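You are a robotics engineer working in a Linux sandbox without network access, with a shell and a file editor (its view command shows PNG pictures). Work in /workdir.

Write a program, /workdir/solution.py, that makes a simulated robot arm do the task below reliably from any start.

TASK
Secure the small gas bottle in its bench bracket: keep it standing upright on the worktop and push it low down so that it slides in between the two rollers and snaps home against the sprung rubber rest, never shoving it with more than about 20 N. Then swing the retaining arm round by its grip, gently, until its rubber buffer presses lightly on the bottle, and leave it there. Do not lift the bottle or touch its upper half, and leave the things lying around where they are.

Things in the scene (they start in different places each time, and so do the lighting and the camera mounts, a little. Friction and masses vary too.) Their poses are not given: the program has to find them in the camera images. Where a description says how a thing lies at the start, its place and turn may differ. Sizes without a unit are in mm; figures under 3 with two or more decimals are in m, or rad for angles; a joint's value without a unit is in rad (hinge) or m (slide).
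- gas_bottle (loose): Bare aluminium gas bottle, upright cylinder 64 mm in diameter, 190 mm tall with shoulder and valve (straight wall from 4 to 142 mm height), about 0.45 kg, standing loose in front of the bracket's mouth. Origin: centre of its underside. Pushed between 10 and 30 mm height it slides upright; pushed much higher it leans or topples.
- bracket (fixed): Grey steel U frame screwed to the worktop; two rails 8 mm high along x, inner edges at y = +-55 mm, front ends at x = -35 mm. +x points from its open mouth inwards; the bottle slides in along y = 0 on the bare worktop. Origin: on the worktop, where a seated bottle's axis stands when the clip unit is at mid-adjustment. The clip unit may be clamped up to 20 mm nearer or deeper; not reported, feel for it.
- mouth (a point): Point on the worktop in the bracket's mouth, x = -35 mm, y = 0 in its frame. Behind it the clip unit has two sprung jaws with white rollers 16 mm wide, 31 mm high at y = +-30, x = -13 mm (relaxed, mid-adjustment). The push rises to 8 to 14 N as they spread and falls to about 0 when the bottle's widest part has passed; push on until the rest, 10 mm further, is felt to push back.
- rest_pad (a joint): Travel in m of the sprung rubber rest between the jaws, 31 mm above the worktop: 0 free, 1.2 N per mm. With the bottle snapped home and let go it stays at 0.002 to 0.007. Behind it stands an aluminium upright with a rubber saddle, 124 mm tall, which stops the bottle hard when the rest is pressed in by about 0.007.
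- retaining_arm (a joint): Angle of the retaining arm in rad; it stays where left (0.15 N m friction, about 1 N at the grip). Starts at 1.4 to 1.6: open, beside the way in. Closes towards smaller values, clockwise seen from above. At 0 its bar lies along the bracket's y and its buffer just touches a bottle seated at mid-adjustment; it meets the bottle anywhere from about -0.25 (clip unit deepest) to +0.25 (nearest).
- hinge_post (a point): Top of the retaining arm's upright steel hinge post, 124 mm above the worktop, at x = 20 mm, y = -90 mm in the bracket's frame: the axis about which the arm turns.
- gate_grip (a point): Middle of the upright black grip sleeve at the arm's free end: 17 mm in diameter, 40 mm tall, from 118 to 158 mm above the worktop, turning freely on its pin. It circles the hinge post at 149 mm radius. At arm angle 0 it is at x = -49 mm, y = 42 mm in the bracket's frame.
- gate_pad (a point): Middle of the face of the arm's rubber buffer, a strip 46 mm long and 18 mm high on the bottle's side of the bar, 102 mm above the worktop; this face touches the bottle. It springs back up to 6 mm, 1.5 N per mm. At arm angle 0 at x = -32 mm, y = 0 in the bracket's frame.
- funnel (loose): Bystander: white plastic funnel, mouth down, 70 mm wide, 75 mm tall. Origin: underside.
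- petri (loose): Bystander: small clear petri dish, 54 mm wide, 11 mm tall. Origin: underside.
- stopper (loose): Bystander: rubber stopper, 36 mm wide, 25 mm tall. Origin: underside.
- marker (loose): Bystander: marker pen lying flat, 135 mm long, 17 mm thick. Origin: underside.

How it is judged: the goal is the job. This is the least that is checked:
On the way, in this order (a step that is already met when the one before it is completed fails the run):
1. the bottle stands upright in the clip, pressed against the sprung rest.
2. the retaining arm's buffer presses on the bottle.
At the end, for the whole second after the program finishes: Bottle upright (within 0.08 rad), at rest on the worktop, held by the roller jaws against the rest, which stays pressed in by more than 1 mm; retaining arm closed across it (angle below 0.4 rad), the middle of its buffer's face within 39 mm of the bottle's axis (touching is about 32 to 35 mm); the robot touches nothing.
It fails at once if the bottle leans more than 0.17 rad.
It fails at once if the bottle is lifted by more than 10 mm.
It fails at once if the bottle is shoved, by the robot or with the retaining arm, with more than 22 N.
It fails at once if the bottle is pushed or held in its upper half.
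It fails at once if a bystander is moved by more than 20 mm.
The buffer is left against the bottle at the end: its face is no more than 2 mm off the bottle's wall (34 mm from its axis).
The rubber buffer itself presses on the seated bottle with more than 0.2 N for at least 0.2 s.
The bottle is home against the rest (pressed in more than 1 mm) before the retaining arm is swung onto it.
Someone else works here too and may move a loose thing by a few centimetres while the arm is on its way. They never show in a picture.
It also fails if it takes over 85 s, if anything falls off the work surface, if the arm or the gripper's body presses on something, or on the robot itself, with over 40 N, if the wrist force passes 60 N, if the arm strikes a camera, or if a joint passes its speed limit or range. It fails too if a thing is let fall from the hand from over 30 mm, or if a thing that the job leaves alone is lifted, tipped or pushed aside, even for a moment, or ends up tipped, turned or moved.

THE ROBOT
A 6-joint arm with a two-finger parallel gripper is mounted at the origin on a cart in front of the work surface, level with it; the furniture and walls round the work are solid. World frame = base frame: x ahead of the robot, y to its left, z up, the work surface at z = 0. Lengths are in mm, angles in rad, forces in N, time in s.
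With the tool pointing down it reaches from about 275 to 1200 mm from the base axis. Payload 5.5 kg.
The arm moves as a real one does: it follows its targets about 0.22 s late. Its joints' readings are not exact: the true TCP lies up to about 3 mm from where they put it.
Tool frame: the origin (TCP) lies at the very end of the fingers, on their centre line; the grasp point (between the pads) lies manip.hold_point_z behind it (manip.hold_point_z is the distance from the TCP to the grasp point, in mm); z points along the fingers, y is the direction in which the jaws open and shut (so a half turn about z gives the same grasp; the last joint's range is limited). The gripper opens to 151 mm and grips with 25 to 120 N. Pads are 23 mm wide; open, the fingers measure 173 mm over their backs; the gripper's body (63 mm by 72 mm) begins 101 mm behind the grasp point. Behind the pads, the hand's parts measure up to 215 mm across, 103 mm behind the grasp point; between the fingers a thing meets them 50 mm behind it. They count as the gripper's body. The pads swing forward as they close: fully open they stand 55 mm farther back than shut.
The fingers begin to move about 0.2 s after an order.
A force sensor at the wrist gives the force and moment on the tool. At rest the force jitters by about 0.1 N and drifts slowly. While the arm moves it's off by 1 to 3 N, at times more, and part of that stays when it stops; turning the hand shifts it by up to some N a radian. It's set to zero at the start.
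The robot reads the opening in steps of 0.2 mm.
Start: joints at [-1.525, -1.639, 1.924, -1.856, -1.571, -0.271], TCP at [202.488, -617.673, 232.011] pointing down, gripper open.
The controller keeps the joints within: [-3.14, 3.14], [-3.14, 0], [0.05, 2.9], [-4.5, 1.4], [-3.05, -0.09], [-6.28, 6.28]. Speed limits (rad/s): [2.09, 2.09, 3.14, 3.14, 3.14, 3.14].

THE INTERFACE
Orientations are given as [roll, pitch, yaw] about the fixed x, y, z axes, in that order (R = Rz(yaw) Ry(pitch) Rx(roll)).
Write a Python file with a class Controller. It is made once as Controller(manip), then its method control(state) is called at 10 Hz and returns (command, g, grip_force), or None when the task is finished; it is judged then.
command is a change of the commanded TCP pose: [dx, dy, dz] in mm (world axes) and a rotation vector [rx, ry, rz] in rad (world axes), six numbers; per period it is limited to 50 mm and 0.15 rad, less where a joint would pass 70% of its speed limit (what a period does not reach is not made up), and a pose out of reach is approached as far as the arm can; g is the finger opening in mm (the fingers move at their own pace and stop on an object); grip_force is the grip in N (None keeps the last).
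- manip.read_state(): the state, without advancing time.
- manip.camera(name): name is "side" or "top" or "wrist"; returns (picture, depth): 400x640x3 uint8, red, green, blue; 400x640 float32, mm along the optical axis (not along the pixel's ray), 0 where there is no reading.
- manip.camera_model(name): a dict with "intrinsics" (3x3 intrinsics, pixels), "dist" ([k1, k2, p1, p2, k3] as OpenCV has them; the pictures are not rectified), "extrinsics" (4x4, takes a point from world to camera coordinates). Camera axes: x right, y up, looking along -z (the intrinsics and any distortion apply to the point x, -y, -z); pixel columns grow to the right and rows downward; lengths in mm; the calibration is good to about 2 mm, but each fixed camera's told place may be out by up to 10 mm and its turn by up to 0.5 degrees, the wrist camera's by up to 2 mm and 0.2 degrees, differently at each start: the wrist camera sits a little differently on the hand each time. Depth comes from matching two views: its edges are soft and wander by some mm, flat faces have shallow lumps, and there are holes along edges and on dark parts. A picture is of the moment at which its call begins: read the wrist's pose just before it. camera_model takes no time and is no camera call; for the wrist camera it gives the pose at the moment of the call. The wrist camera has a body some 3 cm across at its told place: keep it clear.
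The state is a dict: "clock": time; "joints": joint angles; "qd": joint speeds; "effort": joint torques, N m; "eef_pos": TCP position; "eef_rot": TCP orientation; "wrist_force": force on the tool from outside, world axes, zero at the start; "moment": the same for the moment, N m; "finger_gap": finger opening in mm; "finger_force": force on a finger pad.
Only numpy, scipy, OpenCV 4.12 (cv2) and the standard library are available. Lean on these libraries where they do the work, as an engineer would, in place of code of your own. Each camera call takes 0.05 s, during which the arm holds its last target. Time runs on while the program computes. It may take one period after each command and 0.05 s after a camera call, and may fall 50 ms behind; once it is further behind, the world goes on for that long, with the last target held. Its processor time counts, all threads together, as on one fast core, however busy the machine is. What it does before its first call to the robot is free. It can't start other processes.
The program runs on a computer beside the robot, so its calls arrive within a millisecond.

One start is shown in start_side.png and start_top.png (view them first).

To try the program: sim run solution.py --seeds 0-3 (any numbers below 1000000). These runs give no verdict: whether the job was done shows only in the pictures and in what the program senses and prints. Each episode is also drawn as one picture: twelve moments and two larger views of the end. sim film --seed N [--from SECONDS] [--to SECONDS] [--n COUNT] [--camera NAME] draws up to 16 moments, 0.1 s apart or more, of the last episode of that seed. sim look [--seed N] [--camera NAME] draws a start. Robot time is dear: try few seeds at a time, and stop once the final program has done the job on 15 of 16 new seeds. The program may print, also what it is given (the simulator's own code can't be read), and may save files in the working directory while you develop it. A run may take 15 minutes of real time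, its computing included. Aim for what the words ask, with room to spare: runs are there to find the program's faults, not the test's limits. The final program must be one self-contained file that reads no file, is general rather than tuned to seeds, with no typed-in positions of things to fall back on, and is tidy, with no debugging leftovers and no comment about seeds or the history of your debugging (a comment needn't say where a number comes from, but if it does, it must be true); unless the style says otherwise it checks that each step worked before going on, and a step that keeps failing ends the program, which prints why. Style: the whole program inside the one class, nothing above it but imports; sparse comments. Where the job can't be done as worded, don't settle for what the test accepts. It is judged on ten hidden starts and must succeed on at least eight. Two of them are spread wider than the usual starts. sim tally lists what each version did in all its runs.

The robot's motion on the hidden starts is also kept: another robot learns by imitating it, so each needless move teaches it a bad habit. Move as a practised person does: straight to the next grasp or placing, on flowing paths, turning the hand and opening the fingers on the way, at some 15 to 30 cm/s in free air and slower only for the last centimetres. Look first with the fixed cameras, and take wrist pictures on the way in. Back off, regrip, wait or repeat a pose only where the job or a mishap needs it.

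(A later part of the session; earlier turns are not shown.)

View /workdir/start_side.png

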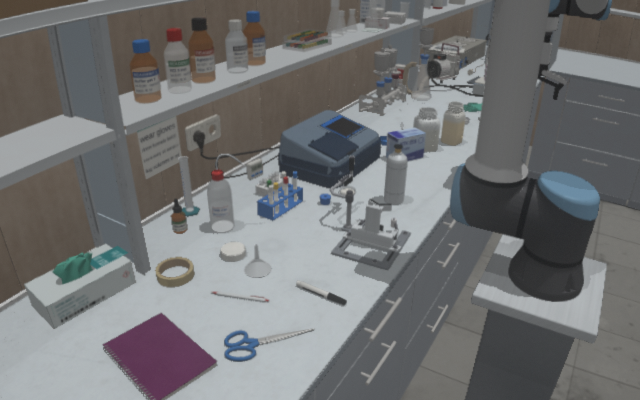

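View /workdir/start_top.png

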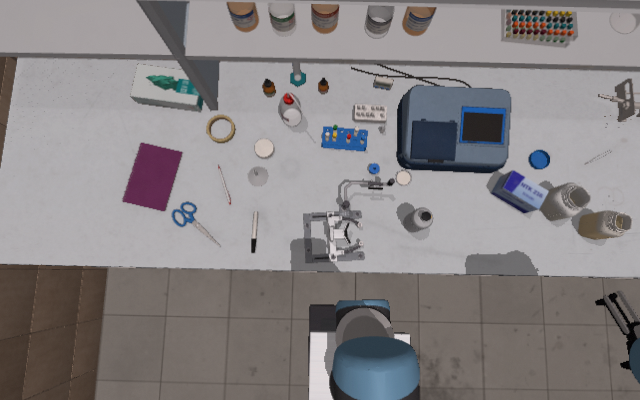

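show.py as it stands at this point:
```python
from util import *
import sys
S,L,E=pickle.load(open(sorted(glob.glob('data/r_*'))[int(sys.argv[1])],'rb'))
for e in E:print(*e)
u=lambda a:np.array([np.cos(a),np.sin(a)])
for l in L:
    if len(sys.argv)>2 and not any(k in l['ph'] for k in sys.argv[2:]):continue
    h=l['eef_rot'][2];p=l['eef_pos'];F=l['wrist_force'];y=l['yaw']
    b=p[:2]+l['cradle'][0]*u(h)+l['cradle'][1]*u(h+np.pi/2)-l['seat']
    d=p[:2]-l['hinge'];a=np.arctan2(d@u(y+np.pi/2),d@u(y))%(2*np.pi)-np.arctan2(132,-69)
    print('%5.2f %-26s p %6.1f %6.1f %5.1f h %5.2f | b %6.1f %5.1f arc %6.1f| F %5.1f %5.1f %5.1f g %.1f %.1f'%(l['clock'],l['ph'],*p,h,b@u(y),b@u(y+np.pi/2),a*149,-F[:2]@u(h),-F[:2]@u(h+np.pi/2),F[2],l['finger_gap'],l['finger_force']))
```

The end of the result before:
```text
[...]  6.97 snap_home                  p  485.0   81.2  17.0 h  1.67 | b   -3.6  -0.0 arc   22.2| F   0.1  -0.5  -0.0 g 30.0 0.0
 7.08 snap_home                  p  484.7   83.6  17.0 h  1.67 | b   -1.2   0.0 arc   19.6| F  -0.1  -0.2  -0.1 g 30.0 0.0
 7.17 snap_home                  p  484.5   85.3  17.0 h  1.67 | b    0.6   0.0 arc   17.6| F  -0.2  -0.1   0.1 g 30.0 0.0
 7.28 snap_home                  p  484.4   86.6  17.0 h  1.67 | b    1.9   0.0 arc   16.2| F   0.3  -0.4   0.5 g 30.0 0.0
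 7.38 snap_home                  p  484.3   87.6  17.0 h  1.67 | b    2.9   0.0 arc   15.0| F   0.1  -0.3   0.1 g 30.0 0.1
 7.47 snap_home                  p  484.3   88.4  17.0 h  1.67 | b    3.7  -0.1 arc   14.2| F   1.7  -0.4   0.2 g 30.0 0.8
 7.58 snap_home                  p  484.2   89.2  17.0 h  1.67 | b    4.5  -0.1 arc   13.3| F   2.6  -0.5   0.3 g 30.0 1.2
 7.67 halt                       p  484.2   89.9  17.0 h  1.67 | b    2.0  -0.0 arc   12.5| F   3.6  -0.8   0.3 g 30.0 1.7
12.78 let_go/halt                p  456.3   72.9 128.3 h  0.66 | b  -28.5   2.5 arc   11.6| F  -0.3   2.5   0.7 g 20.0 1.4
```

```bash
cd /workdir; for i in 4 3 2 1; do python3 show.py -$i swing let_go | grep -v swing/follow | grep ' p ' | cut -c1-24,80-140 | head -24; echo; done; python3 show.py -1 cross take swing/f slide | grep ' p '
```

View /workdir/pics/film_21_2.png

```text
12.10 swing              arc    3.1| F   0.6   0.4   1.3 g 20.0 0.5
12.20 swing              arc   -3.3| F   0.7   0.4   1.1 g 20.0 0.5
12.30 swing              arc   -7.3| F   0.6   0.5   0.9 g 20.0 0.5
12.40 swing              arc   -9.7| F   0.2   0.9   0.6 g 20.0 0.5
12.50 swing              arc  -11.4| F   0.1   1.1   0.1 g 20.0 0.5
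12.60 swing              arc  -12.8| F   0.2   1.1   0.1 g 20.0 0.5
12.70 swing              arc  -14.1| F   0.2   0.9  -0.1 g 20.0 0.5
12.80 swing              arc  -15.3| F   0.4   1.9  -0.0 g 20.0 0.9
12.90 swing              arc  -16.5| F  -0.1   2.3  -0.4 g 20.0 1.2
13.00 let_go/halt        arc  -17.6| F   0.2   2.9  -0.5 g 20.0 1.4
13.10 let_go             arc  -18.6| F   0.3   3.2  -0.6 g 20.0 1.8
13.20 let_go             arc  -18.3| F   0.3   1.2  -0.2 g 20.0 0.7
13.30 let_go             arc  -17.5| F   0.5   0.7  -0.1 g 20.0 0.3
13.40 let_go             arc  -16.7| F   0.3   0.2   0.0 g 20.0 0.1
13.50 let_go/follow      arc  -16.0| F   0.0  -0.1  -0.2 g 34.4 0.0
13.60 let_go/follow      arc  -15.4| F   0.1   0.1  -1.2 g 38.0 0.0
13.70 let_go/follow      arc  -15.0| F   0.2  -0.0  -1.1 g 38.0 0.0
13.80 let_go/follow      arc  -14.8| F   0.5   0.1  -0.8 g 38.0 0.0
13.90 let_go/follow      arc  -14.7| F   0.2   0.2  -1.3 g 38.0 0.0
14.00 let_go/follow      arc  -14.6| F   0.5  -0.6   0.1 g 38.0 0.0
14.10 let_go/follow      arc  -14.6| F   1.0  -0.6   0.1 g 38.0 0.0
14.20 let_go/follow      arc  -14.8| F   0.5  -0.2  -0.3 g 38.0 0.0

12.18 swing              arc   -3.3| F   0.1  -0.7   0.7 g 20.0 0.5
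12.28 swing              arc   -8.9| F  -0.3  -0.4  -0.2 g 20.0 0.5
12.38 swing              arc  -12.1| F  -0.0   0.4  -0.6 g 20.0 0.5
12.47 swing              arc  -14.2| F  -0.0   0.3  -0.7 g 20.0 0.5
12.57 swing              arc  -15.8| F  -0.3   0.3  -0.6 g 20.0 0.5
12.68 swing              arc  -17.1| F  -0.2   0.3  -0.3 g 20.0 0.5
12.78 swing              arc  -18.4| F   0.0   0.6  -0.7 g 20.0 0.5
12.88 swing              arc  -19.6| F  -0.4   1.0  -1.2 g 20.0 0.7
12.97 swing              arc  -20.8| F  -0.4   1.7  -1.0 g 20.0 1.0
13.07 let_go/halt        arc  -21.9| F  -0.2   1.9  -1.3 g 20.0 1.3
13.18 let_go             arc  -22.9| F  -0.2   2.2  -1.3 g 20.0 1.6
13.28 let_go             arc  -22.6| F  -0.3   0.3  -0.8 g 20.0 0.5
13.38 let_go             arc  -21.8| F  -0.3  -0.3  -0.3 g 20.0 0.2
13.47 let_go             arc  -21.0| F  -0.1  -0.5   0.2 g 20.0 0.0
13.57 let_go/follow      arc  -20.3| F  -0.1  -0.6   0.3 g 34.4 0.0
13.68 let_go/follow      arc  -19.6| F  -0.3  -0.5  -0.4 g 38.0 0.0
13.78 let_go/follow      arc  -19.3| F  -0.6  -0.4  -0.8 g 38.0 0.0
13.88 let_go/follow      arc  -19.1| F  -0.9  -0.3  -0.9 g 38.0 0.0
13.97 let_go/follow      arc  -19.1| F  -0.4  -0.8  -0.2 g 38.0 0.0
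14.07 let_go/follow      arc  -19.1| F  -0.5  -0.5   0.1 g 38.0 0.0
14.18 let_go/follow      arc  -19.2| F  -0.8  -0.6   1.6 g 38.0 0.0
14.28 let_go/follow      arc  -19.3| F   0.1  -0.4   1.3 g 38.0 0.0

12.40 swing              arc  -10.4| F  -0.4   1.3   0.9 g 20.0 0.5
12.50 swing              arc  -15.9| F   0.1   1.0   0.9 g 20.0 0.5
12.60 swing              arc  -19.1| F  -0.5   0.7   0.3 g 20.0 0.5
12.70 swing              arc  -21.2| F  -0.5   1.1   0.2 g 20.0 0.5
12.80 swing              arc  -22.8| F  -0.4   1.5  -0.2 g 20.0 0.5
12.90 swing              arc  -24.1| F  -0.5   1.4   0.1 g 20.0 0.5
13.00 swing              arc  -25.4| F  -0.7   1.3   0.1 g 20.0 0.5
13.10 swing              arc  -26.6| F  -0.5   1.8  -0.3 g 20.0 0.8
13.20 swing              arc  -27.7| F  -0.8   2.3  -0.4 g 20.0 1.1
13.30 swing              arc  -28.9| F  -0.5   2.5  -0.2 g 20.0 1.2
13.40 let_go/halt        arc  -30.1| F  -0.3   2.8  -0.6 g 20.0 1.3
13.50 let_go             arc  -31.1| F  -0.3   2.8  -0.8 g 20.0 1.5
13.60 let_go             arc  -30.8| F  -0.4   0.8  -0.2 g 20.0 0.4
13.70 let_go             arc  -30.0| F  -0.5   0.2  -0.2 g 20.0 0.2
13.80 let_go             arc  -29.2| F  -0.5   0.3   0.0 g 20.0 0.0
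13.90 let_go/follow      arc  -28.4| F  -0.5   0.1   0.1 g 34.4 0.0
14.00 let_go/follow      arc  -27.8| F  -0.7   0.1  -0.3 g 38.0 0.0
14.10 let_go/follow      arc  -27.4| F  -1.1  -0.1  -1.0 g 38.0 0.0
14.20 let_go/follow      arc  -27.3| F  -0.6   0.5  -0.9 g 38.0 0.0
14.30 let_go/follow      arc  -27.2| F  -0.2  -0.1  -1.3 g 38.0 0.0
14.40 let_go/follow      arc  -27.1| F  -1.0   1.3   0.1 g 38.0 0.0
14.50 let_go/follow      arc  -27.1| F  -0.1   1.0   1.5 g 38.0 0.0
14.60 let_go/follow      arc  -27.3| F   0.2   0.6   0.7 g 38.0 0.0

11.78 swing              arc   30.9| F  -0.1   0.1   1.3 g 20.0 0.5
11.88 swing              arc   25.5| F   0.0   0.7   1.2 g 20.0 0.5
11.97 swing              arc   22.4| F  -0.3   0.7   1.3 g 20.0 0.5
12.07 swing              arc   20.4| F  -0.2   0.8   0.9 g 20.0 0.5
12.18 swing              arc   18.9| F  -0.2   0.8   0.8 g 20.0 0.5
12.28 swing              arc   17.5| F   0.1   1.3   1.2 g 20.0 0.5
12.38 swing              arc   16.3| F  -0.1   0.8   1.1 g 20.0 0.5
12.47 swing              arc   15.0| F   0.2   1.1   1.2 g 20.0 0.5
12.57 swing              arc   13.9| F  -0.1   1.6   0.9 g 20.0 0.8
12.68 swing              arc   12.7| F   0.2   2.1   1.1 g 20.0 1.1
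12.78 let_go/halt        arc   11.6| F  -0.3   2.5   0.7 g 20.0 1.4
12.88 let_go             arc   10.5| F  -0.0   2.3   0.8 g 20.0 1.5
12.97 let_go             arc   10.9| F   0.1   0.6   0.8 g 20.0 0.4
13.07 let_go             arc   11.7| F  -0.1   0.3   0.4 g 20.0 0.1
13.18 let_go             arc   12.5| F   0.1  -0.1   0.0 g 20.0 0.0
13.28 let_go/follow      arc   13.2| F  -0.1  -0.4   0.2 g 34.4 0.0
13.38 let_go/follow      arc   13.8| F  -0.2  -0.1  -0.6 g 38.0 0.0
13.47 let_go/follow      arc   14.1| F  -0.4  -0.0  -0.9 g 38.0 0.0
13.57 let_go/follow      arc   14.3| F  -0.1  -0.2  -1.4 g 38.0 0.0
13.68 let_go/follow      arc   14.5| F  -0.2   0.2  -0.9 g 38.0 0.0
13.78 let_go/follow      arc   14.7| F  -0.2  -0.0   0.3 g 38.0 0.0
13.88 let_go/follow      arc   14.7| F   0.3  -0.2  -0.2 g 38.0 0.0
13.97 let_go/follow      arc   14.6| F   0.1  -0.3   1.0 g 38.0 0.0

 3.77 slide_to_clip/follow       p  461.5 -102.2  21.6 h  1.45 | b -184.4  35.7 arc   88.7| F  -0.9  -0.8  -0.1 g 30.0 0.0
 3.88 slide_to_clip/follow       p  462.3  -97.1  19.0 h  1.45 | b -179.5  34.4 arc   88.1| F  -0.3  -0.4   0.3 g 30.0 0.0
 3.98 slide_to_clip/follow       p  463.1  -92.6  17.8 h  1.45 | b -175.0  33.3 arc   87.5| F  -0.4  -0.2  -0.0 g 30.0 0.0
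 4.08 slide_to_clip/follow       p  463.9  -88.5  17.3 h  1.45 | b -171.0  32.1 arc   87.0| F   0.7   0.2  -0.2 g 30.0 0.0
 4.17 slide_to_clip/follow       p  465.4  -82.5  17.1 h  1.46 | b -165.2  30.1 arc   86.5| F   1.1  -1.3   0.4 g 30.0 0.2
 4.28 slide_to_clip/follow       p  467.6  -74.1  17.1 h  1.46 | b -157.3  26.2 arc   85.7| F   1.2  -0.0   0.7 g 30.0 0.5
 4.42 slide_to_clip/follow       p  471.1  -60.7  17.0 h  1.47 | b -144.3  21.7 arc   84.3| F   1.3  -1.0   0.5 g 30.0 0.5
 4.53 slide_to_clip/follow       p  473.1  -52.4  17.0 h  1.48 | b -136.1  19.1 arc   83.2| F   1.4  -1.2   1.2 g 30.0 0.6
 4.62 slide_to_clip/follow       p  475.2  -43.0  17.0 h  1.48 | b -127.0  16.2 arc   81.9| F   1.9  -0.6   1.2 g 30.0 0.6
 4.72 slide_to_clip/follow       p  477.4  -32.9  17.0 h  1.49 | b -117.1  13.4 arc   80.3| F   1.3  -0.0   1.1 g 30.0 0.6
 4.83 slide_to_clip/follow       p  479.6  -22.5  17.0 h  1.51 | b -106.8  10.5 arc   78.4| F   0.6  -0.3   0.6 g 30.0 0.5
 4.92 slide_to_clip/follow       p  481.7  -11.9  17.0 h  1.52 | b  -96.4   7.6 arc   76.1| F   1.5  -1.0   0.5 g 30.0 0.5
 5.08 slide_to_clip/follow       p  484.4    2.9  17.0 h  1.55 | b  -81.9   4.3 arc   72.4| F   1.2  -0.3   0.2 g 30.0 0.5
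 5.17 slide_to_clip/follow       p  485.9   11.7  17.0 h  1.57 | b  -73.1   2.7 arc   69.7| F   1.7  -0.8   0.2 g 30.0 0.6
 7.78 cross_to_grip/follow       p  484.1   90.5  17.0 h  1.67 | b    2.5   0.0 arc   11.9| F   3.5  -0.9   0.3 g 30.0 2.0
 7.88 cross_to_grip/follow       p  484.2   89.3  17.1 h  1.67 | b    1.4   0.1 arc   13.1| F   0.9  -0.5  -0.6 g 30.0 0.5
 7.97 cross_to_grip/follow       p  484.4   86.3  18.6 h  1.67 | b   -1.6   0.1 arc   16.6| F  -0.5  -0.5  -0.3 g 30.0 0.0
 8.07 cross_to_grip/follow       p  485.0   80.6  22.6 h  1.67 | b   -7.4   0.1 arc   22.8| F  -0.9  -0.7  -0.1 g 30.0 0.0
 8.18 cross_to_grip/follow       p  486.0   71.8  30.5 h  1.67 | b  -16.2  -0.0 arc   31.8| F   0.4  -0.4  -1.2 g 30.0 0.0
 8.28 cross_to_grip/follow       p  487.1   62.4  43.7 h  1.67 | b  -25.6  -0.3 arc   40.7| F   0.8  -0.7  -1.3 g 30.0 0.0
 8.43 cross_to_grip/follow       p  488.5   53.2  69.0 h  1.67 | b  -35.0  -0.6 arc   48.7| F   1.5   0.3  -0.4 g 30.0 0.0
 8.53 cross_to_grip/follow       p  488.7   50.6  86.2 h  1.67 | b  -37.6  -0.6 arc   50.7| F   0.9   0.2  -0.6 g 30.0 0.0
 8.62 cross_to_grip/follow       p  490.2   49.0 105.7 h  1.67 | b  -39.3  -1.8 arc   53.1| F   0.3  -1.1  -1.1 g 30.0 0.0
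 8.72 cross_to_grip/follow       p  495.3   47.0 125.4 h  1.69 | b  -41.8  -6.3 arc   59.1| F   0.2  -0.1  -0.8 g 38.0 0.0
 8.82 cross_to_grip/follow       p  506.1   43.9 142.2 h  1.72 | b  -45.9 -15.7 arc   71.4| F   0.2  -1.9   0.9 g 38.0 0.0
 8.93 cross_to_grip/follow       p  521.7   39.8 154.9 h  1.76 | b  -51.6 -29.5 arc   90.0| F  -0.7  -1.1   0.5 g 38.0 0.0
 9.03 cross_to_grip/follow       p  540.4   35.2 164.4 h  1.81 | b  -58.2 -46.1 arc  112.7| F   0.4  -1.2   0.2 g 38.0 0.0
 9.18 cross_to_grip/follow       p  568.7   28.9 175.1 h  1.88 | b  -67.6 -71.4 arc  145.6| F  -0.1   0.2  -0.5 g 38.0 0.0
 9.28 cross_to_grip/follow       p  586.1   25.5 180.5 h  1.92 | b  -72.9 -86.9 arc  164.6| F   0.3  -0.5  -0.8 g 38.0 0.0
 9.38 cross_to_grip/follow       p  605.5   21.9 185.9 h  1.97 | b  -78.7 -104.4 arc  184.2| F   0.5   0.0   1.2 g 38.0 0.0
 9.47 cross_to_grip/follow       p  624.5   19.4 188.1 h  2.01 | b  -83.6 -121.6 arc  201.8| F   0.8   2.0   1.8 g 38.0 0.0
 9.57 take_grip/follow           p  636.7   19.7 183.9 h  2.05 | b  -84.8 -132.8 arc  212.7| F   0.8   1.2   0.0 g 38.0 0.0
 9.68 take_grip/follow           p  642.0   21.2 177.8 h  2.06 | b  -84.0 -137.8 arc  218.0| F   0.1   0.6   0.6 g 38.0 0.0
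 9.78 take_grip/follow           p  644.0   23.1 170.4 h  2.07 | b  -82.4 -139.8 arc  220.5| F   0.5  -0.3   0.4 g 38.0 0.0
 9.88 take_grip/follow           p  643.9   25.7 160.8 h  2.07 | b  -79.8 -139.8 arc  221.6| F  -0.4  -0.2   0.0 g 38.0 0.0
 9.97 take_grip/follow           p  642.9   28.5 150.5 h  2.07 | b  -76.9 -139.1 arc  222.0| F   0.4  -0.2   0.5 g 38.0 0.0
10.07 swing/follow               p  641.7   31.0 141.4 h  2.07 | b  -74.4 -138.1 arc  222.2| F   0.0  -0.4  -0.2 g 38.0 0.0
10.18 swing/follow               p  640.4   32.7 134.6 h  2.07 | b  -72.5 -137.1 arc  221.8| F  -0.2   0.5  -0.4 g 38.0 0.0
10.28 swing/follow               p  637.4   32.5 130.9 h  2.05 | b  -72.2 -134.6 arc  219.0| F   0.2   0.9  -0.4 g 38.0 0.0
10.38 swing/follow               p  631.3   30.2 129.5 h  2.00 | b  -73.5 -129.8 arc  212.3| F  -0.4   2.5   1.3 g 23.6 0.4
10.47 swing/follow               p  621.9   26.6 128.9 h  1.94 | b  -75.5 -122.2 arc  201.9| F   0.0   1.1   0.9 g 20.0 0.6
10.57 swing/follow               p  610.4   22.9 128.8 h  1.85 | b  -77.5 -113.1 arc  189.5| F  -0.2   1.4   0.6 g 20.0 0.6
10.68 swing/follow               p  597.8   20.0 128.8 h  1.76 | b  -78.8 -103.1 arc  176.0| F  -0.2   1.8   0.4 g 20.0 0.6
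10.78 swing/follow               p  584.6   18.2 128.9 h  1.67 | b  -79.3 -92.8 arc  162.2| F   0.2   1.5   1.1 g 20.0 0.6
10.88 swing/follow               p  571.1   17.6 129.0 h  1.58 | b  -78.9 -82.4 arc  148.2| F   0.2   0.4   2.0 g 20.0 0.6
10.97 swing/follow               p  557.6   18.2 129.1 h  1.48 | b  -77.5 -72.0 arc  134.2| F  -0.2   1.1   1.7 g 20.0 0.6
11.07 swing/follow               p  544.1   20.1 129.1 h  1.39 | b  -75.1 -61.7 arc  120.1| F   0.4   1.2   2.1 g 20.0 0.6
11.18 swing/follow               p  530.9   23.3 129.2 h  1.29 | b  -71.7 -51.8 arc  106.0| F   0.0   0.6   1.1 g 20.0 0.6
11.28 swing/follow               p  518.1   27.8 129.2 h  1.20 | b  -67.3 -42.2 arc   91.8| F  -0.3   0.7   1.7 g 20.0 0.6
11.38 swing/follow               p  505.7   33.4 129.3 h  1.10 | b  -62.1 -33.1 arc   77.7| F   1.5   1.7   1.0 g 20.0 0.6
11.47 swing/follow               p  494.0   40.2 129.2 h  1.01 | b  -56.0 -24.5 arc   63.6| F   0.1   0.5   1.5 g 20.0 0.6
11.57 swing/follow               p  483.7   47.3 129.0 h  0.92 | b  -49.8 -17.0 arc   50.5| F   0.1   1.0   1.0 g 20.0 0.6
11.68 swing/follow               p  475.3   54.0 128.8 h  0.85 | b  -44.2 -11.0 arc   39.4| F   0.6  -0.1   0.5 g 20.0 0.6
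```

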